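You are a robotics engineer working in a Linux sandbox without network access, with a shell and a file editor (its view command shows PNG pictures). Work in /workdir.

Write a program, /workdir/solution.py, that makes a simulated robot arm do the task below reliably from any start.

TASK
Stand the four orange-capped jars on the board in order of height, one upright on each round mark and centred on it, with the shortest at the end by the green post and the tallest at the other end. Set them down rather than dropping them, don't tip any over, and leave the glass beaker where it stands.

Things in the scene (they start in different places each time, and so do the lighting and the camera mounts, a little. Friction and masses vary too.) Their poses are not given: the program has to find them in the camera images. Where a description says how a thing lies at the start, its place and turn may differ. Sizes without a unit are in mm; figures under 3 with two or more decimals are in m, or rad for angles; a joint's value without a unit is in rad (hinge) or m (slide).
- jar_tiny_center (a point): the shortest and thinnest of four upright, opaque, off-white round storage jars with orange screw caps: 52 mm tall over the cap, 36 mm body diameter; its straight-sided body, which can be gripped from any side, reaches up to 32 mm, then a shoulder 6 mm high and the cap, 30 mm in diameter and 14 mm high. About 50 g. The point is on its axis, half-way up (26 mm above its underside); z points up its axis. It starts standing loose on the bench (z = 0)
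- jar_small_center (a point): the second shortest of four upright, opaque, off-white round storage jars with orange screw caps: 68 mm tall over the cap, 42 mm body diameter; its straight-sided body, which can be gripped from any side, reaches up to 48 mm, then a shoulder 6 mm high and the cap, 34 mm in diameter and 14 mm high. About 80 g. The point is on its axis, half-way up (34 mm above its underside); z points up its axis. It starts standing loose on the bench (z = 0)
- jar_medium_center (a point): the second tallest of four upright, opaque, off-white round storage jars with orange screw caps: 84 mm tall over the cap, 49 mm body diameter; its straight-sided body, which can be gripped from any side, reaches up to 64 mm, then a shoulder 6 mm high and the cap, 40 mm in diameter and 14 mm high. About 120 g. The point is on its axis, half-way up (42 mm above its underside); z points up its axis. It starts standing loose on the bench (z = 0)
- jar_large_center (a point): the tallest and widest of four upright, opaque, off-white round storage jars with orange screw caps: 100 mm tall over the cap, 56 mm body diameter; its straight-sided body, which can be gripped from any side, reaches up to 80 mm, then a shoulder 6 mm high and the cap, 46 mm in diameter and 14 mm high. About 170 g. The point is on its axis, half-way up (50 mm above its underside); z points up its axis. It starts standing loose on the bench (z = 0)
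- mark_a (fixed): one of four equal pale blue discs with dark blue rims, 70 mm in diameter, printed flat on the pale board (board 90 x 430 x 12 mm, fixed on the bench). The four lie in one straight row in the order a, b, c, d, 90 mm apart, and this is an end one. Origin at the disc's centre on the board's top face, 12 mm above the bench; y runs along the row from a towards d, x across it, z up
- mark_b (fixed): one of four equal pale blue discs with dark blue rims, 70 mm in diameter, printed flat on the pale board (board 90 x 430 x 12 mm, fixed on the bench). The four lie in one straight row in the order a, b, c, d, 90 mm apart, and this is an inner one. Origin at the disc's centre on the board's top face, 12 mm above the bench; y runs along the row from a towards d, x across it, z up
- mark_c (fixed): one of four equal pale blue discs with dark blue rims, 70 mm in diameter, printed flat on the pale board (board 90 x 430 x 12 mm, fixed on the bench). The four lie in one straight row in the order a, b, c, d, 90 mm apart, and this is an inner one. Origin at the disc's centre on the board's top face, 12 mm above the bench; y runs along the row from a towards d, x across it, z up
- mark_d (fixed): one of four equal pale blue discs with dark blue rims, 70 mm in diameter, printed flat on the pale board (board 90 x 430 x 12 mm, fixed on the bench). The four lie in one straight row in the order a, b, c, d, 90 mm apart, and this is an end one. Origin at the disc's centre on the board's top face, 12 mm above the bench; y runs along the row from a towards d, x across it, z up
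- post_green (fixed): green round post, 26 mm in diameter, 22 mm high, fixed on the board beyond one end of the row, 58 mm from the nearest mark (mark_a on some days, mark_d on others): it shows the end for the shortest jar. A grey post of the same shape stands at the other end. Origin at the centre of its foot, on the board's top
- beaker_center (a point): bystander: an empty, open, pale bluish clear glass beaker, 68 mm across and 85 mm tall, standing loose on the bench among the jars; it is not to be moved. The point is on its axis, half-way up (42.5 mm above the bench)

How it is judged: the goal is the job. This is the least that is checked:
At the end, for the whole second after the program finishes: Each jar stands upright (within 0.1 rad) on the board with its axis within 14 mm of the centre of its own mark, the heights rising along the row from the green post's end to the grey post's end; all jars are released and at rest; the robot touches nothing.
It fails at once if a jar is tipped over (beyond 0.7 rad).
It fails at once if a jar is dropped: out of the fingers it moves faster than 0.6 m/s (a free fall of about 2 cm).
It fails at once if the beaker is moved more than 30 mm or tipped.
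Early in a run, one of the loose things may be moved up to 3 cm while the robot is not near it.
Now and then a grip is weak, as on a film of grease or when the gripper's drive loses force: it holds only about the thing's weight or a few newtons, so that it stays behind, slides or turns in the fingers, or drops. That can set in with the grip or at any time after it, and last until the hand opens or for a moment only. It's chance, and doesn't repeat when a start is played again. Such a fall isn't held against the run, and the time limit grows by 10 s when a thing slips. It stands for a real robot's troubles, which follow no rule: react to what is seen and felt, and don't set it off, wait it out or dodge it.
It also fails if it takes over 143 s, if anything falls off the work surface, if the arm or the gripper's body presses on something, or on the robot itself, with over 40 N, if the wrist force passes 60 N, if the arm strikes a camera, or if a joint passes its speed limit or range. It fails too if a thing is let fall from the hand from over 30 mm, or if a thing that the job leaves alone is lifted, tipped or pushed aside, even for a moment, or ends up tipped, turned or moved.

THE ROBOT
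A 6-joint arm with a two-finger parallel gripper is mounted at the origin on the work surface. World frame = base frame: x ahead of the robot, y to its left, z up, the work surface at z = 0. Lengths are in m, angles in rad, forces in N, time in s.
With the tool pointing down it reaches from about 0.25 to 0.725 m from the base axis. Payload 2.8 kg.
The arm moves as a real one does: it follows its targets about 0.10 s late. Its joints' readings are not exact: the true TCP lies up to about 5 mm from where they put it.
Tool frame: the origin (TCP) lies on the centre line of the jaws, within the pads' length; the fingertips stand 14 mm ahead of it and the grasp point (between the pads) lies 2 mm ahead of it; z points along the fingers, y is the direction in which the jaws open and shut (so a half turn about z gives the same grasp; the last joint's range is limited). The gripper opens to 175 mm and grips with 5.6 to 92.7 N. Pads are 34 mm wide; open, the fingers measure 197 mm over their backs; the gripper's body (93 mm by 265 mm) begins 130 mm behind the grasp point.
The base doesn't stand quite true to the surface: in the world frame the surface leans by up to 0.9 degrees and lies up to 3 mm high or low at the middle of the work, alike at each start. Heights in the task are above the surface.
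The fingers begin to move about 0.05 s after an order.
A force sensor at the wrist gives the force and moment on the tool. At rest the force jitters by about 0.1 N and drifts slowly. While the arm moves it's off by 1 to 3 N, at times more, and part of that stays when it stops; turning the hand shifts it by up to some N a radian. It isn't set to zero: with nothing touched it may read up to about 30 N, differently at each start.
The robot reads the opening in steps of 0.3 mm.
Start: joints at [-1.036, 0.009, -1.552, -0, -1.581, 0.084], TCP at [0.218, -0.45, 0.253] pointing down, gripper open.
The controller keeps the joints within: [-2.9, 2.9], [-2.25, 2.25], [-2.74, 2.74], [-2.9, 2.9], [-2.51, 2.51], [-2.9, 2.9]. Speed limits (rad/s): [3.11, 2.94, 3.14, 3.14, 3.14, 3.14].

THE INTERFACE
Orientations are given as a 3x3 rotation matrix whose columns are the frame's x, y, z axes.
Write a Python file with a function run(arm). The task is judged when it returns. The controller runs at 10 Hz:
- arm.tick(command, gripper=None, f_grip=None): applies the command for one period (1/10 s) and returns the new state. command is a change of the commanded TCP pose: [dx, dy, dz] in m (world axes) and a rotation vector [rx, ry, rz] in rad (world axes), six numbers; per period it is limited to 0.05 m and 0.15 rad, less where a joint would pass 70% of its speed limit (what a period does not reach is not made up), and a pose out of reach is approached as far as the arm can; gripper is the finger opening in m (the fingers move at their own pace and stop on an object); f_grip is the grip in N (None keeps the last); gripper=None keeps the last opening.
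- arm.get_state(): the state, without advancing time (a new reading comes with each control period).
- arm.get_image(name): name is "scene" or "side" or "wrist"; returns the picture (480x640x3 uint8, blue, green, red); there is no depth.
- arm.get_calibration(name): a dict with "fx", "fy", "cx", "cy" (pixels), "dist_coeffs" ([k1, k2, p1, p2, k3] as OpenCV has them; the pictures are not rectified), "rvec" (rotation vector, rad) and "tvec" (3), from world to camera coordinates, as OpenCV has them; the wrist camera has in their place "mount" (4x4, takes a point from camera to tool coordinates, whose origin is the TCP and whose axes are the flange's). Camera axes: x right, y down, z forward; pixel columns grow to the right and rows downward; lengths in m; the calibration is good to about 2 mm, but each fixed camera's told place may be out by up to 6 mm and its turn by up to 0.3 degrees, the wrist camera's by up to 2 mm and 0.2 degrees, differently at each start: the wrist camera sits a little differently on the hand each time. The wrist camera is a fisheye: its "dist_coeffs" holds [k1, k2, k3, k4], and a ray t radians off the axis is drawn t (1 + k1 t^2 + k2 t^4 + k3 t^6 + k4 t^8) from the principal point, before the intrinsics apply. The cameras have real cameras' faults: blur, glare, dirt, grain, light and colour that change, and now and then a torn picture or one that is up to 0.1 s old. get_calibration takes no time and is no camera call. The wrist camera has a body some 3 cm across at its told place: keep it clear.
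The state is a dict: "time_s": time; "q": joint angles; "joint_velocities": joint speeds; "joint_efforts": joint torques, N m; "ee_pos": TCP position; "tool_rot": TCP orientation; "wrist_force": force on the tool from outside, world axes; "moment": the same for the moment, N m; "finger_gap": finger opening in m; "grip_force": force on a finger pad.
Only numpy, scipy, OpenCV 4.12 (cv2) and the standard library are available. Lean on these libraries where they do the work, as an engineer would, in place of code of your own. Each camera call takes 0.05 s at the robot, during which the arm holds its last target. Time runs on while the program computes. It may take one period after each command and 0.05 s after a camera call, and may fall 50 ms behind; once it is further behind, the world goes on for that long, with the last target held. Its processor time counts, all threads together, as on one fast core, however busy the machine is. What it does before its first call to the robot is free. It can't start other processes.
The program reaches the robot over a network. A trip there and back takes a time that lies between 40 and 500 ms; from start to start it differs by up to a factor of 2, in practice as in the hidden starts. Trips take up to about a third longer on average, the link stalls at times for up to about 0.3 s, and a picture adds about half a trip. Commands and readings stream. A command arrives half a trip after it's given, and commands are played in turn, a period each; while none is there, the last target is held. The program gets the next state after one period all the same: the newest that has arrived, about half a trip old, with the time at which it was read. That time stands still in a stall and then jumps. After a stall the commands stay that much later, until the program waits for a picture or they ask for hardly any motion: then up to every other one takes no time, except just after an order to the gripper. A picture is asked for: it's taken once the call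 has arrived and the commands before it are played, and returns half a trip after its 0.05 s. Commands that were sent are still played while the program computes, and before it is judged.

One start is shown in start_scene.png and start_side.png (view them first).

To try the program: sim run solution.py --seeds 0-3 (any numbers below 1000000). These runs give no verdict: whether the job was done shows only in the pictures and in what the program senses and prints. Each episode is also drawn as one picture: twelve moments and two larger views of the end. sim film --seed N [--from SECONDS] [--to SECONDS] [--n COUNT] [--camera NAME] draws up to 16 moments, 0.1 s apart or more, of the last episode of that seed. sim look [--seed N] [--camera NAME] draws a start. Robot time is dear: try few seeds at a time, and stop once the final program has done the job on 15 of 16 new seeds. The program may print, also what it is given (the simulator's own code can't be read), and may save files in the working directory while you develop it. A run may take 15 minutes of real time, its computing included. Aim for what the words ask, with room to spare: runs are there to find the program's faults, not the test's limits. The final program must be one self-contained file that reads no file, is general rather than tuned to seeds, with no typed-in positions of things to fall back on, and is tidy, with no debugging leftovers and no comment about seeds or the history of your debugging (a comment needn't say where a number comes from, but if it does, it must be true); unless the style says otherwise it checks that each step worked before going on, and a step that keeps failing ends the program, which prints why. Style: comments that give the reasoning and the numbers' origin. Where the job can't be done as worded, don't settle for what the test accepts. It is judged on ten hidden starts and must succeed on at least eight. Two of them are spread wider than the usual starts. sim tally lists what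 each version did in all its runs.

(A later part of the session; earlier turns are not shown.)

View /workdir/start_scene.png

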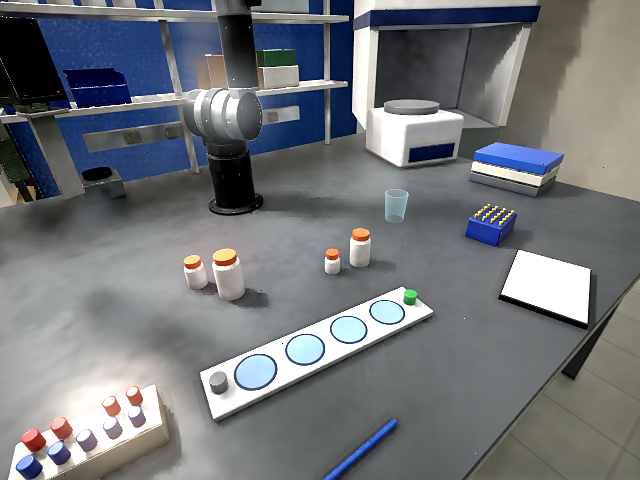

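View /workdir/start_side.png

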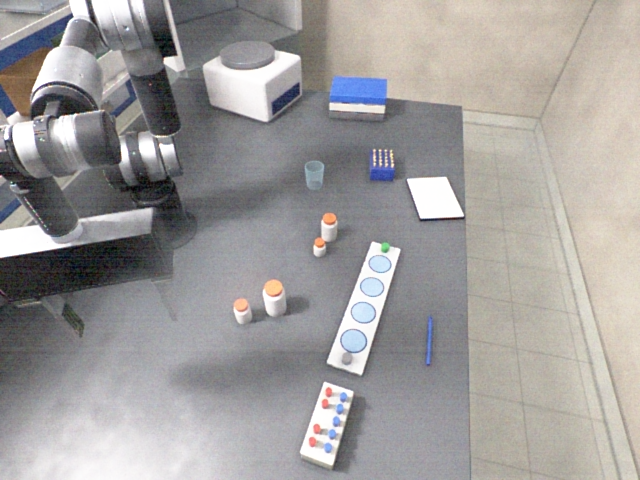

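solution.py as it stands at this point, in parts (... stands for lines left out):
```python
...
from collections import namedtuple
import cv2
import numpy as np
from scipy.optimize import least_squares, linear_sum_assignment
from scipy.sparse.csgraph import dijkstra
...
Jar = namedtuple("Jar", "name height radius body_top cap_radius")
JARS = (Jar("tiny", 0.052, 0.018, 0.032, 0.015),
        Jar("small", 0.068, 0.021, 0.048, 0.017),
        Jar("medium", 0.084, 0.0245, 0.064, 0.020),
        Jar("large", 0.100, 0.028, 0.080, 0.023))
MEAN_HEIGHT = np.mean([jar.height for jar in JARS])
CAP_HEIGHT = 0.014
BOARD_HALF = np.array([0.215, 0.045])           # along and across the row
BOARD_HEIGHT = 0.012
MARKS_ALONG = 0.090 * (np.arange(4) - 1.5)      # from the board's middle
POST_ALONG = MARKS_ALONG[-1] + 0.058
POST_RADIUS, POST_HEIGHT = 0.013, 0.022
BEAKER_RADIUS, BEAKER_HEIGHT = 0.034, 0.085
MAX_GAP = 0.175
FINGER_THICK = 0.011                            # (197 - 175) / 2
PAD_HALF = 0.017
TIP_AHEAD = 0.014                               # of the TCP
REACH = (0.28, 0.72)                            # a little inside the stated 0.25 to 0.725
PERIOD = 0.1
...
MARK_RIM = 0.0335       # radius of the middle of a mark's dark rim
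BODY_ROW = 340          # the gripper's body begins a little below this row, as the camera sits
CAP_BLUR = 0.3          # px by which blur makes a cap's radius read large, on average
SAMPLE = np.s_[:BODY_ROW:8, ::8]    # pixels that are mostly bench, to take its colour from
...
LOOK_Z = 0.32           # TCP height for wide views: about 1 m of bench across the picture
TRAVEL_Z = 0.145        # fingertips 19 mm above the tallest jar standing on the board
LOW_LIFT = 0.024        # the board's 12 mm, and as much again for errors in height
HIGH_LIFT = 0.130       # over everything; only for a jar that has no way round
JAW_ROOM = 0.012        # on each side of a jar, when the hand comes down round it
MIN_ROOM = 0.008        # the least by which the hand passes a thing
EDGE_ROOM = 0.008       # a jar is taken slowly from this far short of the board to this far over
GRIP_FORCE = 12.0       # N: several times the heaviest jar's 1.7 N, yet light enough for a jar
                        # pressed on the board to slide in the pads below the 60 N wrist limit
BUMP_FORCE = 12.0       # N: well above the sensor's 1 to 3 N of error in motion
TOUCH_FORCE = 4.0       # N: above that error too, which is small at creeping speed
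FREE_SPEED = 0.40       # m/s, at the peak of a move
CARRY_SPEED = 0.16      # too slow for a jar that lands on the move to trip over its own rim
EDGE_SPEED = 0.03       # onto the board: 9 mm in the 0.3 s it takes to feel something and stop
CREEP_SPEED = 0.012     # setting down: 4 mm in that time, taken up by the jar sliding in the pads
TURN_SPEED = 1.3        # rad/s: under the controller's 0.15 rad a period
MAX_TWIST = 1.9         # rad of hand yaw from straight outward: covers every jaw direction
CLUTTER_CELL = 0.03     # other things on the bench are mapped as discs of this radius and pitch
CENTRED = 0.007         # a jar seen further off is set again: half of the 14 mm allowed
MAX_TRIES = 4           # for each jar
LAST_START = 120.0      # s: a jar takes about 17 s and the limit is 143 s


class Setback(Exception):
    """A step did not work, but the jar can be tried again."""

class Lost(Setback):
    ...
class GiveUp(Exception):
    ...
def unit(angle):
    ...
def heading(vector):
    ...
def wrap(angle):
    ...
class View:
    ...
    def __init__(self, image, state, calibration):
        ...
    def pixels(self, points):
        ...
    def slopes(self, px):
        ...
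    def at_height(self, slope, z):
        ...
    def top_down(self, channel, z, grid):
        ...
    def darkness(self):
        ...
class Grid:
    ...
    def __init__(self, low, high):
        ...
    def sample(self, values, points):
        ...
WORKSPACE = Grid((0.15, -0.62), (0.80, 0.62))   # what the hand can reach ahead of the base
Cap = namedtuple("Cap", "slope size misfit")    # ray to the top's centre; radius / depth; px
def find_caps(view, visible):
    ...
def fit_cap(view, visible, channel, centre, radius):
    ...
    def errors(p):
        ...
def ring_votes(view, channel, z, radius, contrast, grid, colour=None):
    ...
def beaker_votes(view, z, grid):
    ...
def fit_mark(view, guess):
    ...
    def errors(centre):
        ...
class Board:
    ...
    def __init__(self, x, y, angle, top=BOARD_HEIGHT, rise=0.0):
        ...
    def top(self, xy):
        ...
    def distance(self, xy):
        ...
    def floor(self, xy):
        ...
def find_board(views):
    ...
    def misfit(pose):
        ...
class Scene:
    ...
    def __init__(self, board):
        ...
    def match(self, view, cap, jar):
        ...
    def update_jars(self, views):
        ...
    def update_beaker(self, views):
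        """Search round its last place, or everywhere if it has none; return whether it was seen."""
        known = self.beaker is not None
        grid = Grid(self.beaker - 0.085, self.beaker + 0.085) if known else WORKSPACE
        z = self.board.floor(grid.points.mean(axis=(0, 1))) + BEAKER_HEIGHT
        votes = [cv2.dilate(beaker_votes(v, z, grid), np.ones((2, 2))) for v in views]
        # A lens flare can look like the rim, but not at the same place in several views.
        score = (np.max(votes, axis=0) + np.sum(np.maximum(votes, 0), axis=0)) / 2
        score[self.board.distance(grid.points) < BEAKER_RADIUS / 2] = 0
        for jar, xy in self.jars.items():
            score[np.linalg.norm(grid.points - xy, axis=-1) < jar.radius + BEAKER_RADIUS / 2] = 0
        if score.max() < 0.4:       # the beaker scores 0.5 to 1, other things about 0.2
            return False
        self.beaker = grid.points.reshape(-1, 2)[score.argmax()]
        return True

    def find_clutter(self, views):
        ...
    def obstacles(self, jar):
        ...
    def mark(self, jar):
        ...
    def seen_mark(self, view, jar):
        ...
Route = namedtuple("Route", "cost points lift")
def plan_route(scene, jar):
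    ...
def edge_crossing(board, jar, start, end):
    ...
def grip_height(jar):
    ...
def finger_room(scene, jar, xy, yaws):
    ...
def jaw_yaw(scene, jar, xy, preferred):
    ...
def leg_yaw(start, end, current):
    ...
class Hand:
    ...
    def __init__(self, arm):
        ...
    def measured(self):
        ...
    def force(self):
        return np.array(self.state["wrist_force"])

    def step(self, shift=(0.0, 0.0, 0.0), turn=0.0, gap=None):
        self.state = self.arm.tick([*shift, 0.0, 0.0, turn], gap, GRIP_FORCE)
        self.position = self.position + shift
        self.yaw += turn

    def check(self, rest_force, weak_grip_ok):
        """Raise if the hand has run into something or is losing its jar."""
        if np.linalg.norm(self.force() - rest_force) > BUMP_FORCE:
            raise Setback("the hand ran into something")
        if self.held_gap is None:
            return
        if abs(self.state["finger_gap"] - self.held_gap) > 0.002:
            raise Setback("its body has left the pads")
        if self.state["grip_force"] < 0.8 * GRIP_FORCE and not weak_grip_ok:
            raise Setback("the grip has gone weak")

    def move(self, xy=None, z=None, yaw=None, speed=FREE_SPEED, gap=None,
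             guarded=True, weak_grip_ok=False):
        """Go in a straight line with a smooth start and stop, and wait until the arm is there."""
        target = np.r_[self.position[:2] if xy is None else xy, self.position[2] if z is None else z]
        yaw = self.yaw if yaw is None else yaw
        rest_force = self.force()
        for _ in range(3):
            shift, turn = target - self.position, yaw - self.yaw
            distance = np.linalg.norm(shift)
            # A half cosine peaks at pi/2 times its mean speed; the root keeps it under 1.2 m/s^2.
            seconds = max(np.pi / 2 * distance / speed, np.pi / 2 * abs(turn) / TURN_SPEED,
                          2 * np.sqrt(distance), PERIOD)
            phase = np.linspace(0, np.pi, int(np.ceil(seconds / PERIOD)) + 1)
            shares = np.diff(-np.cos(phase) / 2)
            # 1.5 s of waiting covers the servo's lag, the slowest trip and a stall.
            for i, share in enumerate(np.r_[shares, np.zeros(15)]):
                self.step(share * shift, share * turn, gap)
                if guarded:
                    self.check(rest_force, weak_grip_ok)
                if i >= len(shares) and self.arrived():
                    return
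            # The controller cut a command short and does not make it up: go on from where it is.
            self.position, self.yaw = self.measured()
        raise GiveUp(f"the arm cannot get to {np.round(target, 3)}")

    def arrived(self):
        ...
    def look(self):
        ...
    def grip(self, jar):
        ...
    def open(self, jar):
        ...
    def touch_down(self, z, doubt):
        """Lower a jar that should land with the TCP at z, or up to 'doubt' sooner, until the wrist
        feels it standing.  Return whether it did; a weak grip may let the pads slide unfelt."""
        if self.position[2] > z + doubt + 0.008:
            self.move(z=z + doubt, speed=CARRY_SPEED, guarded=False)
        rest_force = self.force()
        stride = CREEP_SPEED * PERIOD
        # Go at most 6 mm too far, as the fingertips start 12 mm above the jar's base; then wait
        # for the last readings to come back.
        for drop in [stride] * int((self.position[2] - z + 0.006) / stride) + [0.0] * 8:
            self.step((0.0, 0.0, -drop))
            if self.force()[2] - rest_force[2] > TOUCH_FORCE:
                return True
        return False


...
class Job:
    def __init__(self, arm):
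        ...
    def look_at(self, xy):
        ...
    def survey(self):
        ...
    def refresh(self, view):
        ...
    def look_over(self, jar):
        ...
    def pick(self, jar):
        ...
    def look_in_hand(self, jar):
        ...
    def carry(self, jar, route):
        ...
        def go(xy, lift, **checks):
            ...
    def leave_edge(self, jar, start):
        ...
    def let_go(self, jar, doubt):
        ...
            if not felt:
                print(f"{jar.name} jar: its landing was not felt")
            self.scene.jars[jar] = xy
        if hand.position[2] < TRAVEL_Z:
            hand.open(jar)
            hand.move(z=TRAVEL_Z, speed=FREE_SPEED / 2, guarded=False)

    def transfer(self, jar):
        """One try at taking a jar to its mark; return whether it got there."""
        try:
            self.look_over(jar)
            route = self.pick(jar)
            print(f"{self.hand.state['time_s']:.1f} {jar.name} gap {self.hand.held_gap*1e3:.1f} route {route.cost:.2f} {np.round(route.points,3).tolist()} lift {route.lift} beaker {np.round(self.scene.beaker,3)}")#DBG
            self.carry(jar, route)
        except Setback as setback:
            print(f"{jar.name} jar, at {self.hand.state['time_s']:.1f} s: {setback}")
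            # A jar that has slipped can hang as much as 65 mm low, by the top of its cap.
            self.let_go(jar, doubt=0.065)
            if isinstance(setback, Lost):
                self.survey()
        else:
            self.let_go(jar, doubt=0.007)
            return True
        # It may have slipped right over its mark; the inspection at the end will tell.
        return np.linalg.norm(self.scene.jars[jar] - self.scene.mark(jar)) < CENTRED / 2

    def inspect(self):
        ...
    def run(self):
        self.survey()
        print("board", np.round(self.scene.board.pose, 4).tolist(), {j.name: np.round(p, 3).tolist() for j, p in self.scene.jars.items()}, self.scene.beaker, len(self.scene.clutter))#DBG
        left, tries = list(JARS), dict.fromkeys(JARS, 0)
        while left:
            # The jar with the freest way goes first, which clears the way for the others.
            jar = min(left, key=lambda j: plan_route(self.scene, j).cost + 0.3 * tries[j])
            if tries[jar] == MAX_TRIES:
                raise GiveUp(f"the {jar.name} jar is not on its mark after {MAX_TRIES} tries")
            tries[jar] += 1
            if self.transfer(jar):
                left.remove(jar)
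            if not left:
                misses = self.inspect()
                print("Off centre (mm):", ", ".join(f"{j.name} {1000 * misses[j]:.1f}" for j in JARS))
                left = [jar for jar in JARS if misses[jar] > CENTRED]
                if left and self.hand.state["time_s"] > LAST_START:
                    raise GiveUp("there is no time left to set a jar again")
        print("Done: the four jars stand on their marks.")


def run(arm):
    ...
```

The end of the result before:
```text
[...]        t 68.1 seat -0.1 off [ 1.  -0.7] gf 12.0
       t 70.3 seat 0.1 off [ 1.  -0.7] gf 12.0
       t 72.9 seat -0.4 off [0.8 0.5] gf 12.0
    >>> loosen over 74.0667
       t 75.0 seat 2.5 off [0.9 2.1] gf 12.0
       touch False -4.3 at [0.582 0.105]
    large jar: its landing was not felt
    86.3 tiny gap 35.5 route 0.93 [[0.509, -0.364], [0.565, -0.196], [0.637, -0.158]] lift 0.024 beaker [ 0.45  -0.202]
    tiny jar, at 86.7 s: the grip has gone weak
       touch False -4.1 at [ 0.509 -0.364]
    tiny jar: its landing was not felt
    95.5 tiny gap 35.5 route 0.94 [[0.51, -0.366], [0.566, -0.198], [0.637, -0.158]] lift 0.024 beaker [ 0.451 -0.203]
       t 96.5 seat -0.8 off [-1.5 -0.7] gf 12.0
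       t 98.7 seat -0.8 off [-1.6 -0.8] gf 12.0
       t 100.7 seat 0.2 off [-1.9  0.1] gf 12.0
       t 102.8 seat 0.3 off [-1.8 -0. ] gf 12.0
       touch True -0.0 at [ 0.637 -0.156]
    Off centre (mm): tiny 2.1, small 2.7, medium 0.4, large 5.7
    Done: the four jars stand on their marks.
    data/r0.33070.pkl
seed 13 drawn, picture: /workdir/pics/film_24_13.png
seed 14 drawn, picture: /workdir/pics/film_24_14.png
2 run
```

```bash
cd /workdir; python3 - <<'E'
import pickle,numpy as np,glob
for f,R in (('0.29934',[(45.2,47.5)]),('0.33070',[(37.8,42),(85.9,88)])):
    D=pickle.load(open(f'data/r{f}.pkl','rb'))
    for c,g,s in D['log']:
        if any(a<s['time_s']<b for a,b in R): print('%.2f'%s['time_s'],s['ee_pos'].round(4),'g',g and round(g,4),'gap %.4f gf %.1f'%(s['finger_gap'],s['grip_force']),s['wrist_force'].round(1))
E
```

```text
45.26 [0.4374 0.1433 0.0377] g 0.052 gap 0.0630 gf 0.0 [ 1.4 16.3  6.1]
45.36 [0.4375 0.1433 0.0377] g 0.039 gap 0.0562 gf 0.0 [ 1.5 16.3  6. ]
45.46 [0.4375 0.1433 0.0377] g 0.039 gap 0.0488 gf 16.0 [ 3.8 13.7  6.5]
45.56 [0.4375 0.1433 0.0377] g 0.039 gap 0.0488 gf 12.0 [ 1.3 16.4  6.2]
45.91 [0.4375 0.1433 0.0377] g None gap 0.0488 gf 8.9 [ 1.4 16.3  6. ]
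46.01 [0.4374 0.1433 0.0377] g None gap 0.0488 gf 8.9 [ 1.5 15.8  6. ]
46.11 [0.4369 0.1432 0.038 ] g None gap 0.0483 gf 9.2 [ 1.2 15.9  5.5]
46.22 [0.4367 0.1432 0.0381] g None gap 0.0483 gf 8.9 [ 1.7 16.2  5.2]
46.32 [0.4367 0.1432 0.0381] g None gap 0.0483 gf 8.9 [ 1.6 16.3  5.4]
46.42 [0.4368 0.1432 0.0381] g None gap 0.0483 gf 8.9 [ 0.9 16.5  5.9]
46.51 [0.4378 0.1437 0.038 ] g None gap 0.0483 gf 8.9 [ 1.1 16.2  7. ]
46.62 [0.4387 0.1441 0.0371] g None gap 0.0483 gf 8.9 [ 1.2 17.1  6.3]
46.71 [0.4387 0.1441 0.0356] g None gap 0.0483 gf 8.9 [ 1.2 16.9  6.5]
46.81 [0.4381 0.1438 0.0338] g None gap 0.0483 gf 8.9 [ 2.  16.2  6.3]
46.91 [0.4377 0.1436 0.0332] g None gap 0.0483 gf 8.9 [ 1.8 16.2  6.6]
47.01 [0.4377 0.1436 0.0331] g None gap 0.0483 gf 8.9 [ 1.9 16.2  6.6]
47.11 [0.4376 0.1436 0.033 ] g None gap 0.0483 gf 8.9 [ 1.9 16.1  6.6]
47.22 [0.4375 0.1435 0.0329] g None gap 0.0483 gf 8.9 [ 1.9 16.3  6.6]
47.32 [0.4375 0.1435 0.0329] g None gap 0.0483 gf 8.9 [ 1.8 16.3  6.5]
47.42 [0.4375 0.1435 0.0329] g None gap 0.0483 gf 8.9 [ 1.9 16.3  6.6]
37.89 [ 0.5083 -0.3623  0.0241] g 0.0389 gap 0.0500 gf 0.0 [ 6.3  4.4 -2.5]
37.99 [ 0.5083 -0.3623  0.0241] g 0.026 gap 0.0432 gf 0.0 [ 6.2  4.4 -2.3]
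38.09 [ 0.5083 -0.3624  0.0241] g 0.026 gap 0.0355 gf 5.9 [ 6.6  4.6 -2.8]
38.19 [ 0.5083 -0.3623  0.0241] g 0.026 gap 0.0355 gf 12.0 [ 6.3  4.5 -2.5]
38.49 [ 0.5083 -0.3623  0.024 ] g None gap 0.0355 gf 12.0 [ 6.5  4.4 -0.9]
38.60 [ 0.5083 -0.3623  0.0241] g None gap 0.0355 gf 12.0 [ 6.3  4.4 -2.7]
38.70 [ 0.5072 -0.3617  0.026 ] g None gap 0.0355 gf 12.0 [ 7.3  4.4 -3.8]
38.80 [ 0.5068 -0.3614  0.0344] g None gap 0.0355 gf 12.0 [ 6.4  5.7 -3.4]
38.89 [ 0.5083 -0.3623  0.0434] g None gap 0.0355 gf 5.0 [ 7.1  5.  -1. ]
38.99 [ 0.5089 -0.3627  0.0482] g None gap 0.0352 gf 12.0 [ 6.5  3.9 -2.6]
39.09 [ 0.5087 -0.3626  0.0486] g None gap 0.0352 gf 12.0 [ 6.5  4.  -3.2]
39.20 [ 0.5087 -0.3626  0.0486] g None gap 0.0352 gf 12.0 [ 6.3  4.3 -3.3]
39.30 [ 0.5086 -0.3625  0.0484] g None gap 0.0352 gf 12.0 [ 6.1  4.3 -3.1]
39.40 [ 0.509  -0.3628  0.0471] g None gap 0.0352 gf 12.0 [ 6.7  3.8 -3.1]
39.50 [ 0.5087 -0.3626  0.0448] g None gap 0.0352 gf 12.0 [ 6.5  4.3 -2.9]
39.60 [ 0.5084 -0.3624  0.0427] g None gap 0.0352 gf 12.0 [ 6.4  4.5 -3. ]
39.69 [ 0.5083 -0.3623  0.0413] g None gap 0.0352 gf 12.0 [ 6.9  4.5 -2.8]
39.79 [ 0.5083 -0.3623  0.04  ] g None gap 0.0352 gf 12.0 [ 6.4  4.1 -2.7]
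39.90 [ 0.5083 -0.3623  0.0386] g None gap 0.0352 gf 12.0 [ 6.5  4.5 -3.1]
39.99 [ 0.5083 -0.3623  0.0374] g None gap 0.0352 gf 12.0 [ 6.   4.8 -2.8]
40.09 [ 0.5083 -0.3623  0.0362] g None gap 0.0352 gf 12.0 [ 5.9  4.4 -3. ]
40.20 [ 0.5083 -0.3623  0.0349] g None gap 0.0352 gf 12.0 [ 5.9  4.  -2.9]
40.30 [ 0.5083 -0.3623  0.0337] g None gap 0.0352 gf 12.0 [ 5.9  4.5 -3.1]
40.40 [ 0.5083 -0.3623  0.0325] g None gap 0.0352 gf 12.0 [ 5.9  4.2 -3.3]
40.49 [ 0.5083 -0.3623  0.0314] g None gap 0.0352 gf 12.0 [ 6.1  4.6 -2.9]
40.60 [ 0.5083 -0.3623  0.0301] g None gap 0.0352 gf 12.0 [ 5.9  4.6 -2.8]
40.70 [ 0.5084 -0.3624  0.0293] g None gap 0.0352 gf 12.0 [ 5.1  5.6 10.4]
40.80 [ 0.5089 -0.3627  0.0293] g 0.06 gap 0.0352 gf 12.0 [ 4.9  5.1 12.6]
40.90 [ 0.5092 -0.3629  0.0283] g 0.06 gap 0.0409 gf 0.0 [ 6.9  4.2 -0.6]
41.00 [ 0.5082 -0.3623  0.0265] g 0.06 gap 0.0568 gf 0.0 [ 6.2  4.2 -2.4]
41.10 [ 0.5081 -0.3622  0.0262] g 0.06 gap 0.0596 gf 0.0 [ 6.3  4.4 -2.5]
41.20 [ 0.5081 -0.3622  0.0262] g None gap 0.0599 gf 0.0 [ 6.3  4.5 -2.4]
41.29 [ 0.5081 -0.3622  0.0262] g None gap 0.0599 gf 0.0 [ 6.3  4.6 -2.4]
41.40 [ 0.5072 -0.3617  0.0268] g None gap 0.0599 gf 0.0 [ 6.2  4.5 -5. ]
41.50 [ 0.5061 -0.361   0.0345] g None gap 0.0599 gf 0.0 [ 6.4  6.2 -5.2]
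41.60 [ 0.5073 -0.3617  0.05  ] g None gap 0.0599 gf 0.0 [ 6.4  4.1 -2.5]
41.70 [ 0.5083 -0.3623  0.0685] g None gap 0.0599 gf 0.0 [ 7.1  3.4 -4.2]
41.79 [ 0.5086 -0.3625  0.0858] g None gap 0.0599 gf 0.0 [ 6.3  4.4 -2.7]
41.89 [ 0.5088 -0.3626  0.1042] g None gap 0.0599 gf 0.0 [ 5.6  3.9 -3.7]
85.94 [ 0.509  -0.3644  0.024 ] g 0.0459 gap 0.0554 gf 0.0 [ 6.3  4.2 -2.4]
86.03 [ 0.509  -0.3644  0.024 ] g 0.0389 gap 0.0494 gf 0.0 [ 6.3  4.3 -2.4]
86.13 [ 0.509  -0.3644  0.024 ] g 0.026 gap 0.0423 gf 0.0 [ 6.3  4.3 -2.4]
86.23 [ 0.509  -0.3644  0.024 ] g 0.026 gap 0.0355 gf 11.5 [ 6.3  3.8 -2.7]
86.33 [ 0.509  -0.3644  0.024 ] g 0.026 gap 0.0355 gf 12.0 [ 6.3  4.2 -2.5]
86.67 [ 0.509  -0.3644  0.024 ] g None gap 0.0355 gf 6.4 [ 6.3  4.3 -2.4]
86.78 [ 0.509  -0.3644  0.024 ] g None gap 0.0355 gf 6.4 [ 6.4  4.2 -2.9]
86.88 [ 0.509  -0.3644  0.0248] g None gap 0.0355 gf 6.4 [ 6.3  4.3 -3. ]
86.98 [ 0.5089 -0.3643  0.025 ] g None gap 0.0355 gf 6.4 [ 6.4  4.2 -3.1]
87.08 [ 0.5089 -0.3643  0.025 ] g None gap 0.0355 gf 6.4 [ 6.3  4.2 -2.8]
87.18 [ 0.5089 -0.3643  0.025 ] g None gap 0.0355 gf 6.4 [ 6.3  4.2 -2.9]
87.28 [ 0.5093 -0.3646  0.025 ] g None gap 0.0355 gf 6.4 [ 6.   4.6 -2.4]
87.38 [ 0.5098 -0.3649  0.0238] g None gap 0.0355 gf 6.4 [ 6.3  4.2 -2. ]
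87.47 [ 0.5094 -0.3647  0.0219] g None gap 0.0355 gf 6.4 [ 6.2  3.7 -1.7]
87.58 [ 0.5091 -0.3644  0.0201] g None gap 0.0355 gf 6.4 [ 6.3  4.3 -2.1]
87.68 [ 0.5089 -0.3644  0.0195] g None gap 0.0355 gf 6.4 [ 6.3  4.2 -2.1]
87.78 [ 0.509  -0.3644  0.0194] g None gap 0.0355 gf 6.4 [ 6.1  4.4 -2. ]
87.88 [ 0.509  -0.3644  0.0194] g None gap 0.0355 gf 6.4 [ 6.2  4.5 -2. ]
87.98 [ 0.509  -0.3644  0.0194] g None gap 0.0355 gf 6.4 [ 6.1  4.5 -2.1]
```

```bash
cd /workdir; python3 - <<'E'
import pickle,numpy as np,glob
R=[]
for f in glob.glob('data/r*'):
    D=pickle.load(open(f,'rb')); L=D['log']; mv=[np.any(np.array(c)!=0) for c,g,s in L]
    i=1
    while i<len(L):
        if mv[i] and not mv[i-1]:
            j=i
            while j<len(L) and mv[j]: j+=1
            if np.abs([L[k][0][2] for k in range(i,j)]).max()>.0013 or abs(L[i][0][2])<.001:
                R.append((max(np.linalg.norm(L[k][2]['wrist_force']-L[i-1][2]['wrist_force']) for k in range(i,min(j+2,len(L)))),abs(sum(L[k][0][5] for k in range(i,j))),L[i][2]['time_s'],f))
            i=j
        i+=1
for r in sorted(R)[::-1][:12]: print('%.1f N turn %.2f t %.1f %s'%r)
print(max(r[0] for r in R if r[1]<.1),len(R))
E
```

```text
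23.8 N turn 0.00 t 82.4 data/r0.30059.pkl
22.1 N turn 0.00 t 53.0 data/r0.30059.pkl
20.9 N turn 0.00 t 35.6 data/r0.30059.pkl
19.9 N turn 0.00 t 15.7 data/r0.33075.pkl
19.2 N turn 0.00 t 101.5 data/r0.30059.pkl
9.7 N turn 1.61 t 71.2 data/r0.28442.pkl
9.2 N turn 1.53 t 46.9 data/r0.33075.pkl
9.0 N turn 1.53 t 40.0 data/r0.33075.pkl
8.8 N turn 1.45 t 54.0 data/r0.28442.pkl
8.8 N turn 1.44 t 30.7 data/r0.33075.pkl
8.7 N turn 1.53 t 49.3 data/r0.33075.pkl
8.6 N turn 1.23 t 8.2 data/r0.28442.pkl
23.843598815629683 754
```

```bash
cd /workdir; python3 - <<'E'
s=open('solution.py').read()
def rep(a,b):
    global s
    assert s.count(a)==1,(a,s.count(a)); s=s.replace(a,b)
rep("def check(self, rest_force, weak_grip_ok):","def check(self, rest_force, turn, weak_grip_ok):")
rep("rest_force) > BUMP_FORCE:","rest_force) > BUMP_FORCE + TURN_DRIFT * abs(turn):")
rep("""        rest_force = self.force()
        for _ in range(3):""","""        rest_force, rest_yaw = self.force(), self.yaw
        for _ in range(3):""")
rep("self.check(rest_force, weak_grip_ok)","self.check(rest_force, self.yaw - rest_yaw, weak_grip_ok)")
rep("TOUCH_FORCE = 4.0 ","TURN_DRIFT = 10.0       # N for each rad the hand turns; the reading was seen to shift by up to 7\nTOUCH_FORCE = 4.0 ")
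rep("N: above that error too, which is small at creeping speed","N: at creeping speed the sensor's error is about 1 N")
rep("MAX_TRIES = 4 ","MAX_TRIES = 5 ")
a=s.index("        score = (np.max(votes"); b=s.index("        self.beaker = grid.points")
s=s[:a]+'''        score = np.sum(np.maximum(votes, 0), axis=0)
        possible = np.max(votes, axis=0) > 0.4      # the rim scores 0.45 to 1, other things to 0.3
        possible &= self.board.distance(grid.points) > BEAKER_RADIUS / 2
        for jar, xy in self.jars.items():
            possible &= np.linalg.norm(grid.points - xy, axis=-1) > jar.radius + BEAKER_RADIUS / 2
        if not possible.any():
            return False
'''+s[b:]
rep("[score.argmax()]\n        return True","[(score * possible).argmax()]\n        return True")
rep('''    def transfer(self, jar):
        """One try at taking a jar to its mark; return whether it got there."""
        try:
            self.look_over(jar)
''','''    def transfer(self, jar, retry):
        """One try at taking a jar to its mark; return whether it got there."""
        try:
            if not retry:
                self.look_over(jar)
''')
rep('''        left, tries = list(JARS), dict.fromkeys(JARS, 0)
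''','''        left, tries, last = list(JARS), dict.fromkeys(JARS, 0), None
''')
rep('''            # The jar with the freest way goes first, which clears the way for the others.
            jar = min(left, key=lambda j: plan_route(self.scene, j).cost + 0.3 * tries[j])
''','''            # The jar with the freest way goes first, which clears the way for the others.
            # One that has failed twice waits its turn, as a neighbour may be the trouble.
            jar = min(left, key=lambda j: plan_route(self.scene, j).cost + 200 * (tries[j] // 2))
''')
rep('''            if self.transfer(jar):
                left.remove(jar)
''','''            if self.transfer(jar, retry=jar == last):
                print(f"{jar.name} jar: set down, at {self.hand.state['time_s']:.1f} s")
                left.remove(jar)
            last = jar
''')
open('dbg.py','w').write(s)
s=''.join(l for l in s.splitlines(True) if '#DBG' not in l)
open('solution.py','w').write(s)
E
awk 'length>100{print FILENAME": "FNR": "length}' solution.py; python3 -m pyflakes solution.py 2>&1 | head; cat solution.py
```

```text
solution.py: 319: 101
solution.py: 364: 101
solution.py: 525: 101
solution.py: 582: 101
solution.py: 858: 102
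"""Stand four jars on the board's marks in order of height, the shortest by the green post.

Everything is measured with the wrist camera: it is the sharpest of the three, and as it rides on
the hand, the arm's own position error (up to 5 mm) drops out of what it measures close by.

The hand always points down.  A jar is carried just high enough to clear the board and is steered
round the other things instead of over them, so that a jar which slips lands on its own base.
"""
from collections import namedtuple

import cv2
import numpy as np
from scipy.optimize import least_squares, linear_sum_assignment
from scipy.sparse.csgraph import dijkstra

cv2.setNumThreads(1)  # the processor time of all threads counts, so more of them gain nothing

# ---- Sizes from the task description (m) ----
Jar = namedtuple("Jar", "name height radius body_top cap_radius")
JARS = (Jar("tiny", 0.052, 0.018, 0.032, 0.015),
        Jar("small", 0.068, 0.021, 0.048, 0.017),
        Jar("medium", 0.084, 0.0245, 0.064, 0.020),
        Jar("large", 0.100, 0.028, 0.080, 0.023))
MEAN_HEIGHT = np.mean([jar.height for jar in JARS])
CAP_HEIGHT = 0.014
BOARD_HALF = np.array([0.215, 0.045])           # along and across the row
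BOARD_HEIGHT = 0.012
MARKS_ALONG = 0.090 * (np.arange(4) - 1.5)      # from the board's middle
POST_ALONG = MARKS_ALONG[-1] + 0.058
POST_RADIUS, POST_HEIGHT = 0.013, 0.022
BEAKER_RADIUS, BEAKER_HEIGHT = 0.034, 0.085
MAX_GAP = 0.175
FINGER_THICK = 0.011                            # (197 - 175) / 2
PAD_HALF = 0.017
TIP_AHEAD = 0.014                               # of the TCP
REACH = (0.28, 0.72)                            # a little inside the stated 0.25 to 0.725
PERIOD = 0.1

# ---- Measured in the wrist camera's pictures ----
MARK_RIM = 0.0335       # radius of the middle of a mark's dark rim
BODY_ROW = 340          # the gripper's body begins a little below this row, as the camera sits
CAP_BLUR = 0.3          # px by which blur makes a cap's radius read large, on average
SAMPLE = np.s_[:BODY_ROW:8, ::8]    # pixels that are mostly bench, to take its colour from

# ---- Choices ----
LOOK_Z = 0.32           # TCP height for wide views: about 1 m of bench across the picture
TRAVEL_Z = 0.145        # fingertips 19 mm above the tallest jar standing on the board
LOW_LIFT = 0.024        # the board's 12 mm, and as much again for errors in height
HIGH_LIFT = 0.130       # over everything; only for a jar that has no way round
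JAW_ROOM = 0.012        # on each side of a jar, when the hand comes down round it
MIN_ROOM = 0.008        # the least by which the hand passes a thing
EDGE_ROOM = 0.008       # a jar is taken slowly from this far short of the board to this far over
GRIP_FORCE = 12.0       # N: several times the heaviest jar's 1.7 N, yet light enough for a jar
                        # pressed on the board to slide in the pads below the 60 N wrist limit
BUMP_FORCE = 12.0       # N: well above the sensor's 1 to 3 N of error in motion
TURN_DRIFT = 10.0       # N for each rad the hand turns; the reading was seen to shift by up to 7
TOUCH_FORCE = 4.0       # N: at creeping speed the sensor's error is about 1 N
FREE_SPEED = 0.40       # m/s, at the peak of a move
CARRY_SPEED = 0.16      # too slow for a jar that lands on the move to trip over its own rim
EDGE_SPEED = 0.03       # onto the board: 9 mm in the 0.3 s it takes to feel something and stop
CREEP_SPEED = 0.012     # setting down: 4 mm in that time, taken up by the jar sliding in the pads
TURN_SPEED = 1.3        # rad/s: under the controller's 0.15 rad a period
MAX_TWIST = 1.9         # rad of hand yaw from straight outward: covers every jaw direction
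CLUTTER_CELL = 0.03     # other things on the bench are mapped as discs of this radius and pitch
CENTRED = 0.007         # a jar seen further off is set again: half of the 14 mm allowed
MAX_TRIES = 5           # for each jar
LAST_START = 120.0      # s: a jar takes about 17 s and the limit is 143 s


class Setback(Exception):
    """A step did not work, but the jar can be tried again."""


class Lost(Setback):
    """A thing is not where or what it was thought to be: the bench has to be surveyed again."""


class GiveUp(Exception):
    """The job cannot go on."""


def unit(angle):
    return np.stack([np.cos(angle), np.sin(angle)], axis=-1)


def heading(vector):
    return np.arctan2(vector[1], vector[0])


def wrap(angle):
    return (angle + np.pi) % (2 * np.pi) - np.pi


# ======================================= Seeing =======================================

class View:
    """A wrist picture and the place from which it was taken."""

    def __init__(self, image, state, calibration):
        c, mount = calibration, np.asarray(calibration["mount"])
        self.K = np.array([[c["fx"], 0, c["cx"]], [0, c["fy"], c["cy"]], [0, 0, 1.0]])
        self.D = np.asarray(c["dist_coeffs"], float)
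        self.tcp, tool = np.asarray(state["ee_pos"]), np.asarray(state["tool_rot"])
        self.R = tool @ mount[:3, :3]
        self.eye = self.tcp + tool @ mount[:3, 3]
        self.blue, self.green, self.red = cv2.split(
            cv2.GaussianBlur(image.astype(np.float32), (0, 0), 0.8))

        # 'frame' leaves out the gripper's body, 'clear' also the fingers (boxes grown by 2 mm).
        self.frame = np.zeros(image.shape[:2], np.uint8)
        self.frame[3:BODY_ROW, 3:-3] = 1
        self.clear = self.frame.copy()
        half_gap = state["finger_gap"] / 2
        for side in (-1, 1):
            box = np.array([[x, side * (half_gap + y), z]
                            for x in (-PAD_HALF - 0.002, PAD_HALF + 0.002)
                            for y in (-0.002, FINGER_THICK + 0.002)
                            for z in (TIP_AHEAD + 0.002, -0.05, -0.13)])
            outline = cv2.convexHull(self.pixels(self.tcp + box @ tool.T).astype(np.int32))
            cv2.fillConvexPoly(self.clear, outline, 0)

    def pixels(self, points):
        local = (points.reshape(1, -1, 3) - self.eye) @ self.R
        px = cv2.fisheye.projectPoints(local, np.zeros(3), np.zeros(3), self.K, self.D)[0]
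        return px.reshape(points.shape[:-1] + (2,)).astype(np.float32)

    def slopes(self, px):
        """The pixels' rays, as sideways run for each metre of descent."""
        flat = cv2.fisheye.undistortPoints(px.astype(float)[None], self.K, self.D)[0]
        rays = np.c_[flat, np.ones(len(flat))] @ self.R.T
        return rays[:, :2] / -rays[:, 2:]

    def at_height(self, slope, z):
        return self.eye[:2] + slope * (self.eye[2] - z)

    def top_down(self, channel, z, grid):
        """The channel and the clear mask redrawn on the level plane at height z."""
        f = (self.eye[2] - z) / grid.step
        cx, cy = (self.eye[:2] - grid.corner) / grid.step
        maps = cv2.fisheye.initUndistortRectifyMap(
            self.K, self.D, np.diag([1.0, -1, -1]) @ self.R,
            np.array([[f, 0, cx], [0, -f, cy], [0, 0, 1]]), grid.size, cv2.CV_32FC1)
        return (cv2.remap(channel, *maps, cv2.INTER_LINEAR, borderMode=cv2.BORDER_REPLICATE),
                cv2.remap(self.clear, *maps, cv2.INTER_NEAREST))

    def darkness(self):
        """Red shows the blue rims best; its logarithm makes the contrast independent of light."""
        return -np.log(self.red + 20)


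class Grid:
    """Points on the bench, 2 mm apart: columns along x, rows along y."""
    step = 0.002

    def __init__(self, low, high):
        self.corner = np.asarray(low, float)
        self.size = tuple(int(n) for n in (np.asarray(high) - self.corner) / self.step)
        self.points = self.corner + self.step * np.stack(
            np.meshgrid(*map(np.arange, self.size)), axis=-1)

    def sample(self, values, points):
        cells = ((points - self.corner) / self.step).astype(np.float32)
        return cv2.remap(values, cells, None, cv2.INTER_LINEAR)


WORKSPACE = Grid((0.15, -0.62), (0.80, 0.62))   # what the hand can reach ahead of the base

Cap = namedtuple("Cap", "slope size misfit")    # ray to the top's centre; radius / depth; px


def find_caps(view, visible):
    """Every orange blob among the visible pixels that has the outline of an upright cap."""
    # Red minus blue sets a cap apart from the grey surroundings even when glare has bleached it.
    # Divided by the brightness it also holds in the hand's shadow, but is then misled by bloom on
    # dark things; so both are tried.  Asking for some green as well rules out red things.
    warmth = view.red - view.blue * np.median(view.red[SAMPLE] / (view.blue[SAMPLE] + 1))
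    purity = warmth / (view.red + view.blue + 20)
    orange = (view.green - view.blue > 0.1 * warmth) & (view.red > view.green) & (visible > 0)
    fits = []
    for channel, threshold in ((purity, 0.2), (warmth, 22), (warmth, 60)):
        mask = (orange & (channel > threshold)).astype(np.uint8)
        mask = cv2.morphologyEx(mask, cv2.MORPH_OPEN, np.ones((5, 5)))
        count, labels, stats, centres = cv2.connectedComponentsWithStats(mask)
        for i in range(1, count):
            area = stats[i, cv2.CC_STAT_AREA]
            if area > 150:      # half of the smallest cap in a wide view
                # Clipping flattens the shading inside the cap and leaves only its outline.
                flat = np.minimum(channel, 0.7 * np.percentile(channel[labels == i], 30))
                fits.append(fit_cap(view, visible, flat, centres[i], np.sqrt(area / np.pi)))
    caps = []
    for cap in sorted(filter(None, fits), key=lambda c: c.misfit):
        if all(np.linalg.norm(cap.slope - c.slope) > c.size for c in caps):
            caps.append(cap)
    return caps


def fit_cap(view, visible, channel, centre, radius):
    """Fit a cap to the colour edge round a blob; None if it is mostly hidden or misshapen."""
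    spokes = unit(np.linspace(0, 2 * np.pi, 60, endpoint=False))
    px = centre + spokes[:, None] * np.arange(0.35 * radius, 1.5 * radius, 0.25)[:, None]
    px = px.astype(np.float32)
    profiles = cv2.remap(channel, px, None, cv2.INTER_LINEAR, borderMode=cv2.BORDER_REPLICATE)
    fall = cv2.GaussianBlur(np.gradient(profiles, axis=1), (13, 1), 2.5)
    edge = px[np.arange(len(px)), fall.argmin(axis=1)]
    seen = cv2.remap(visible, edge[None], None, cv2.INTER_NEAREST)[0] > 0
    if seen.mean() < 0.5:
        return None
    rays, focal = view.slopes(edge[seen]), view.K[0, 0]
    # Seen from above, the cap's side sweeps the top's circle a little towards the camera's foot.
    # The depth of a jar of average height is near enough for that.
    sweep = CAP_HEIGHT / (view.eye[2] - MEAN_HEIGHT)

    def errors(p):
        # As the light falls, the colour edge may lie anywhere on the side: it is wrong only if it
        # is inside the top's circle or outside the swept outline.
        t = np.clip(rays @ p[:2] / (p[:2] @ p[:2] + 1e-9), 1 - sweep, 1)
        inside = np.linalg.norm(rays - p[:2], axis=1) - p[2]
        outside = np.linalg.norm(rays - t[:, None] * p[:2], axis=1) - t * p[2]
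        return focal * (np.minimum(inside, 0) + np.maximum(outside, 0))

    fit = least_squares(errors, np.r_[rays.mean(axis=0), radius / focal],
                        loss="cauchy", f_scale=0.7, max_nfev=25)
    # Good fits leave up to 0.4 px in a wide view and 0.7 px close up, where a cap's facets show.
    misfit = np.percentile(np.abs(fit.fun), 75)
    if misfit > 0.5 + 0.025 * radius:
        return None
    return Cap(fit.x[:2], fit.x[2] - CAP_BLUR / focal, misfit)


def ring_votes(view, channel, z, radius, contrast, grid, colour=None):
    """For each grid point, the share of a circle round it on which the channel has a thin ridge.

    Each of 12 sectors has one vote at most, so a strong straight edge cannot pass for a ring.
    'colour' (0 to 1 for each pixel) weights the votes by whether the ridge is the right colour.
    """
    plan, clear = view.top_down(channel, z, grid)
    weight = clear.astype(np.float32)
    if colour is not None:
        weight *= view.top_down(colour, z, grid)[0]
    n = int(radius / grid.step) + 4
    y, x = np.mgrid[-n:n + 1, -n:n + 1] * grid.step
    off = (np.hypot(x, y) - radius) / 0.002     # the rims are 2 to 3 mm wide
    ridge = (1 - off ** 2) * np.exp(-off ** 2 / 2)
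    sector = np.floor(np.arctan2(y, x) / (np.pi / 6)) % 12
    votes = np.zeros_like(plan)
    for s in range(12):
        crest, flanks = (np.maximum(sign * ridge, 0) * (sector == s) for sign in (1, -1))
        crest, flanks = crest / crest.sum(), flanks / flanks.sum()
        votes += (np.tanh(cv2.filter2D(plan, -1, crest - flanks) / contrast)
                  * cv2.filter2D(weight, -1, crest, borderType=cv2.BORDER_CONSTANT))
    return votes / 12


def beaker_votes(view, z, grid):
    """The glass shows best at its rim, which is both brighter and more teal than the bench."""
    teal = view.green - view.red
    teal -= np.median(teal[SAMPLE])
    blueness = view.blue - view.green
    blueness -= np.median(blueness[SAMPLE])
    colour = np.clip((teal - np.maximum(blueness - 6, 0)) / 6, 0, 1)    # not for deep blue things
    return ring_votes(view, teal + 0.4 * view.green, z, BEAKER_RADIUS - 0.001, 2.5, grid, colour)


def fit_mark(view, guess):
    """Centre (x, y) of the mark near guess (x, y, z), from as little as a quarter of its rim."""
    spokes = unit(np.linspace(0, 2 * np.pi, 72, endpoint=False))
    flat = guess[:2] + spokes[:, None] * (MARK_RIM + np.arange(-0.015, 0.015, 0.00025))[:, None]
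    px = view.pixels(np.dstack([flat, np.full(flat.shape[:2], guess[2])]))
    profiles = cv2.GaussianBlur(cv2.remap(view.darkness(), px, None, cv2.INTER_LINEAR), (9, 1), 2)
    # Darker than both sides, 3 mm away: true of the rim, but not of an edge or a shadow.
    ridge = profiles[:, 12:-12] - np.maximum(profiles[:, :-24], profiles[:, 24:])
    crest = profiles[:, 12:-12] - (profiles[:, :-24] + profiles[:, 24:]) / 2
    rows, best = np.arange(len(spokes)), np.where(ridge > 0.05, crest, 0).argmax(axis=1)
    clear = cv2.remap(cv2.erode(view.clear, np.ones((7, 7))), px, None, cv2.INTER_NEAREST)
    rim = flat[rows, best + 12][(ridge[rows, best] > 0.05) & (clear[rows, best + 12] > 0)]
    if len(rim) < 18:
        return None

    def errors(centre):
        return 1000 * (np.linalg.norm(rim - centre[..., None, :], axis=-1) - MARK_RIM)

    # Some spokes catch the jar or the board's edge, so start where most of the points agree.
    trials = guess[:2] + np.mgrid[-12:13, -12:13].reshape(2, -1).T / 1000
    start = trials[np.minimum(np.abs(errors(trials)), 1.5).sum(axis=1).argmin()]
    fit = least_squares(errors, start, loss="cauchy", f_scale=0.5, x_scale=0.001)
    return fit.x if np.sum(np.abs(fit.fun) < 0.8) >= 18 else None


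class Board:
    """The board's pose; 'along' points from the green post to the grey one."""

    def __init__(self, x, y, angle, top=BOARD_HEIGHT, rise=0.0):
        self.pose = np.array([x, y, angle, top, rise])
        self.centre, self.along, self.across = self.pose[:2], unit(angle), unit(angle + np.pi / 2)
< truncated lines 300-580 >
...s body has left the pads")
        if self.state["grip_force"] < 0.8 * GRIP_FORCE and not weak_grip_ok:
            raise Setback("the grip has gone weak")

    def move(self, xy=None, z=None, yaw=None, speed=FREE_SPEED, gap=None,
             guarded=True, weak_grip_ok=False):
        """Go in a straight line with a smooth start and stop, and wait until the arm is there."""
        target = np.r_[self.position[:2] if xy is None else xy, self.position[2] if z is None else z]
        yaw = self.yaw if yaw is None else yaw
        rest_force, rest_yaw = self.force(), self.yaw
        for _ in range(3):
            shift, turn = target - self.position, yaw - self.yaw
            distance = np.linalg.norm(shift)
            # A half cosine peaks at pi/2 times its mean speed; the root keeps it under 1.2 m/s^2.
            seconds = max(np.pi / 2 * distance / speed, np.pi / 2 * abs(turn) / TURN_SPEED,
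                          2 * np.sqrt(distance), PERIOD)
            phase = np.linspace(0, np.pi, int(np.ceil(seconds / PERIOD)) + 1)
            shares = np.diff(-np.cos(phase) / 2)
            # 1.5 s of waiting covers the servo's lag, the slowest trip and a stall.
            for i, share in enumerate(np.r_[shares, np.zeros(15)]):
                self.step(share * shift, share * turn, gap)
                if guarded:
                    self.check(rest_force, self.yaw - rest_yaw, weak_grip_ok)
                if i >= len(shares) and self.arrived():
                    return
            # The controller cut a command short and does not make it up: go on from where it is.
            self.position, self.yaw = self.measured()
        raise GiveUp(f"the arm cannot get to {np.round(target, 3)}")

    def arrived(self):
        position, yaw = self.measured()
        return (np.linalg.norm(position - self.position) < 0.002 and abs(yaw - self.yaw) < 0.02
                and np.max(np.abs(self.state["joint_velocities"])) < 0.04)

    def look(self):
        image = self.arm.get_image("wrist")
        self.state = self.arm.get_state()
        return View(image, self.state, self.calibration)

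    def grip(self, jar):
        """Close gently on the jar; the opening that results shows whether it is the right one."""
        for gap in np.arange(self.state["finger_gap"], 2 * jar.radius - 0.004, -0.007):
            self.step(gap=gap)
        # Stop 10 mm inside the body, so that the fingers stay apart if the jar drops out.
        for _ in range(15):
            before = self.state
            self.step(gap=2 * jar.radius - 0.010)
            gap = self.state["finger_gap"]
            if (self.state["time_s"] > before["time_s"] and self.state["grip_force"] > 0.5
                    and abs(gap - before["finger_gap"]) < 0.0004):
                break
        if abs(gap - 2 * jar.radius) > 0.0028:      # the diameters are at least 6 mm apart
            raise Lost(f"the fingers closed to {1000 * gap:.1f} mm")
        self.held_gap = gap

    def open(self, jar):
        """Set the fingers to just clear the jar."""
        self.held_gap = None
        gap = 2 * (jar.radius + JAW_ROOM)
        for _ in range(25):
            self.step(gap=gap)
            if abs(self.state["finger_gap"] - gap) < 0.003:
                return
        raise GiveUp("the fingers do not open")

    def touch_down(self, z, doubt):
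        """Lower a jar that should land with the TCP at z, or up to 'doubt' sooner, until the wrist
        feels it standing.  Return whether it did; a weak grip may let the pads slide unfelt."""
        if self.position[2] > z + doubt + 0.008:
            self.move(z=z + doubt, speed=CARRY_SPEED, guarded=False)
        rest_force = self.force()
        stride = CREEP_SPEED * PERIOD
        # Go at most 6 mm too far, as the fingertips start 12 mm above the jar's base; then wait
        # for the last readings to come back.
        for drop in [stride] * int((self.position[2] - z + 0.006) / stride) + [0.0] * 8:
            self.step((0.0, 0.0, -drop))
            if self.force()[2] - rest_force[2] > TOUCH_FORCE:
                return True
        return False


# ======================================= The job =======================================

class Job:
    def __init__(self, arm):
        self.hand = Hand(arm)
        self.scene = None

    def look_at(self, xy):
        """A wide view with xy near its middle; the camera sits 73 mm outward of the TCP."""
        bearing = heading(xy)
        distance = np.clip(np.linalg.norm(xy) - 0.04, 0.33, 0.60)
        self.hand.move(distance * unit(bearing), LOOK_Z, bearing, gap=MAX_GAP)
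        return self.hand.look()

    def survey(self):
        """Sweep the reach in overlapping views, with more of them if something is still missing."""
        views, board = [], self.scene.board if self.scene else None
        for sweep in (((0.52, -0.55), (0.58, 0.0), (0.52, 0.55)),       # (distance, bearing)
                      ((0.44, 0.9), (0.40, 0.3), (0.40, -0.3), (0.44, -0.9)),
                      ((0.64, -0.3), (0.48, 0.0), (0.64, 0.3))):
            views += [self.look_at(distance * unit(bearing)) for distance, bearing in sweep]
            board = board or find_board(views)
            if board is None:
                missing = "the board and its green post"
                continue
            self.scene = Scene(board)
            if len(self.scene.update_jars(views)) < len(JARS):
                missing = "all four jars standing upright"
            elif not self.scene.update_beaker(views):
                missing = "the beaker"
            else:
                self.scene.find_clutter(views)
                return
        raise GiveUp(f"cannot find {missing}")

    def refresh(self, view):
        """Bring the scene up to date, as things may have been moved; return the jars seen."""
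        seen = self.scene.update_jars([view])
        self.scene.update_beaker([view])
        return seen

    def look_over(self, jar):
        """See the jar and its way to the mark afresh, and the beaker too if that way is near it."""
        scene = self.scene
        points = plan_route(scene, jar).points
        view = self.look_at((points[0] + points[-1]) / 2)
        scene.update_jars([view])
        way = np.concatenate([np.linspace(a, b, 20) for a, b in zip(points, points[1:])])
        near = np.linalg.norm(way - scene.beaker, axis=1).min() < 0.12  # both radii and 40 mm
        if not scene.update_beaker([view]) and near:
            if not scene.update_beaker([self.look_at(scene.beaker)]):
                raise Lost("the beaker is not where it was seen")

    def pick(self, jar):
        """Measure the jar from just above it and grip it; return its route."""
        hand, scene = self.hand, self.scene
        xy, route = scene.jars[jar], plan_route(scene, jar)
        yaw, _ = jaw_yaw(scene, jar, xy, leg_yaw(*route.points[:2], hand.yaw))
        # The second view is from elsewhere, in case glare or dirt spoils the first.
        for shift in (0.0, -0.05):
            hand.move(xy + shift * unit(yaw), TRAVEL_Z, yaw, gap=MAX_GAP)
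            if jar in self.refresh(hand.look()):
                break
        else:
            raise Lost("it is not where it was seen")
        xy, route = scene.jars[jar], plan_route(scene, jar)
        yaw, room = jaw_yaw(scene, jar, xy, hand.yaw)
        if room < MIN_ROOM / 2:
            raise Setback("there is no room for the fingers")
        hand.move(xy, yaw=yaw, gap=2 * (jar.radius + JAW_ROOM))
        hand.open(jar)
        hand.move(z=scene.board.floor(xy) + grip_height(jar), speed=FREE_SPEED / 2)
        hand.grip(jar)
        return route

    def look_in_hand(self, jar):
        """A view, the held cap's offset from the TCP, and its seat (None if it is not made out).

        The seat is where the cap's edge furthest from the camera appears.  That edge is sharp in
        any light, and it shifts by 1 mm for about 2 mm that the jar sinks, or if the jar turns.
        """
        for _ in range(2):      # a picture may be torn
            view = self.hand.look()
            z = view.tcp[2] - grip_height(jar) + jar.height
            for cap in find_caps(view, view.frame):     # a held cap hides the fingertips
                offset = view.at_height(cap.slope, z) - view.tcp[:2]
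                if np.linalg.norm(offset) < 0.02:
                    return view, offset, offset @ unit(self.hand.yaw) - cap.size * (view.eye[2] - z)
        return view, np.zeros(2), None

    def carry(self, jar, route):
        """Take the gripped jar to just above its mark, checking its seat at every stop."""
        hand, scene = self.hand, self.scene
        low = route.lift == LOW_LIFT
        _, _, first_seat = self.look_in_hand(jar)
        if first_seat is None:
            print(f"{jar.name} jar: its cap cannot be made out in the hand; going by feel")

        def go(xy, lift, **checks):
            z = scene.board.top(xy) - BOARD_HEIGHT + lift + grip_height(jar)
            hand.move(xy, z, speed=CARRY_SPEED, **checks)
            view, offset, seat = self.look_in_hand(jar)
            # 3 mm of seat is 6 mm of sinking: half of the room over the board.
            if first_seat is not None and (seat is None or abs(seat - first_seat) > 0.003):
                raise Setback("it has slipped in the fingers")
            return view, offset

        view, offset = go(hand.position[:2], route.lift)
        mark = route.points[-1]
        for start, end in zip(route.points, route.points[1:]):
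            yaw = leg_yaw(start, end, hand.yaw)
            # A high leg is never broken off: there may be nowhere under it to stand the jar.
            if np.linalg.norm(end - start) > 0.02 and abs(yaw - hand.yaw) > 0.1:
                hand.move(yaw=yaw, guarded=low)
            crossing = edge_crossing(scene.board, jar, start, end) if low else None
            try:
                if crossing:
                    # A jar that hung low would catch on the edge: check it at the last moment,
                    # and cross so slowly that the hand can stop before levering the jar over.
                    go(crossing[0], route.lift)
                    hand.move(crossing[1], speed=EDGE_SPEED, weak_grip_ok=True)
                # Over the edge, the leg's end is the nearest safe place even for a weak grip.
                view, offset = go(end, route.lift, guarded=low, weak_grip_ok=bool(crossing))
            except Setback:
                self.leave_edge(jar, start)
                raise
        yaw, _ = jaw_yaw(scene, jar, mark, hand.yaw)
        if yaw != hand.yaw or not low:
            hand.move(yaw=yaw, guarded=False)
            view, offset = go(mark, LOW_LIFT, weak_grip_ok=True)
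        # The rim and the cap are in the same picture, so the errors of arm and camera cancel.
        hand.move(scene.seen_mark(view, jar) - offset, speed=CARRY_SPEED, weak_grip_ok=True)

    def leave_edge(self, jar, start):
        """Back up along a broken-off leg until the jar's base is clear of the board's edge."""
        way = np.linspace(self.hand.position[:2], start, 100)
        distance = self.scene.board.distance(way)
        firm = (distance > jar.radius + EDGE_ROOM / 2) | (distance < -jar.radius / 2)
        self.hand.move(way[firm.argmax()], speed=CARRY_SPEED / 2, guarded=False)

    def let_go(self, jar, doubt):
        """Stand the jar, if one was gripped, where the hand is; then open and rise clear."""
        hand = self.hand
        if hand.held_gap is not None:
            xy = hand.position[:2]
            if finger_room(self.scene, jar, xy, np.array([hand.yaw]))[0] < MIN_ROOM:
                hand.move(yaw=jaw_yaw(self.scene, jar, xy, hand.yaw)[0], guarded=False)
            felt = hand.touch_down(self.scene.board.floor(xy) + grip_height(jar), doubt)
            if not felt:
                print(f"{jar.name} jar: its landing was not felt")
            self.scene.jars[jar] = xy
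        if hand.position[2] < TRAVEL_Z:
            hand.open(jar)
            hand.move(z=TRAVEL_Z, speed=FREE_SPEED / 2, guarded=False)

    def transfer(self, jar, retry):
        """One try at taking a jar to its mark; return whether it got there."""
        try:
            if not retry:
                self.look_over(jar)
            route = self.pick(jar)
            self.carry(jar, route)
        except Setback as setback:
            print(f"{jar.name} jar, at {self.hand.state['time_s']:.1f} s: {setback}")
            # A jar that has slipped can hang as much as 65 mm low, by the top of its cap.
            self.let_go(jar, doubt=0.065)
            if isinstance(setback, Lost):
                self.survey()
        else:
            self.let_go(jar, doubt=0.007)
            return True
        # It may have slipped right over its mark; the inspection at the end will tell.
        return np.linalg.norm(self.scene.jars[jar] - self.scene.mark(jar)) < CENTRED / 2

    def inspect(self):
        """How far each jar's cap is from the middle of its mark's rim; inf if it is not seen."""
        scene, misses = self.scene, dict.fromkeys(JARS, np.inf)
        for along in (0.0, *MARKS_ALONG[[0, -1]]):      # further views only to settle a doubt
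            view = self.look_at(scene.board.centre + along * scene.board.along)
            for jar in self.refresh(view):
                miss = np.linalg.norm(scene.jars[jar] - scene.seen_mark(view, jar))
                misses[jar] = min(misses[jar], miss)
            if max(misses.values()) <= CENTRED:
                break
        return misses

    def run(self):
        self.survey()
        left, tries, last = list(JARS), dict.fromkeys(JARS, 0), None
        while left:
            # The jar with the freest way goes first, which clears the way for the others.
            # One that has failed twice waits its turn, as a neighbour may be the trouble.
            jar = min(left, key=lambda j: plan_route(self.scene, j).cost + 200 * (tries[j] // 2))
            if tries[jar] == MAX_TRIES:
                raise GiveUp(f"the {jar.name} jar is not on its mark after {MAX_TRIES} tries")
            tries[jar] += 1
            if self.transfer(jar, retry=jar == last):
                print(f"{jar.name} jar: set down, at {self.hand.state['time_s']:.1f} s")
                left.remove(jar)
            last = jar
            if not left:
                misses = self.inspect()
                print("Off centre (mm):", ", ".join(f"{j.name} {1000 * misses[j]:.1f}" for j in JARS))
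                left = [jar for jar in JARS if misses[jar] > CENTRED]
                if left and self.hand.state["time_s"] > LAST_START:
                    raise GiveUp("there is no time left to set a jar again")
        print("Done: the four jars stand on their marks.")


def run(arm):
    try:
        Job(arm).run()
    except (GiveUp, Setback) as reason:
        print(f"Stopped: {reason}")
```

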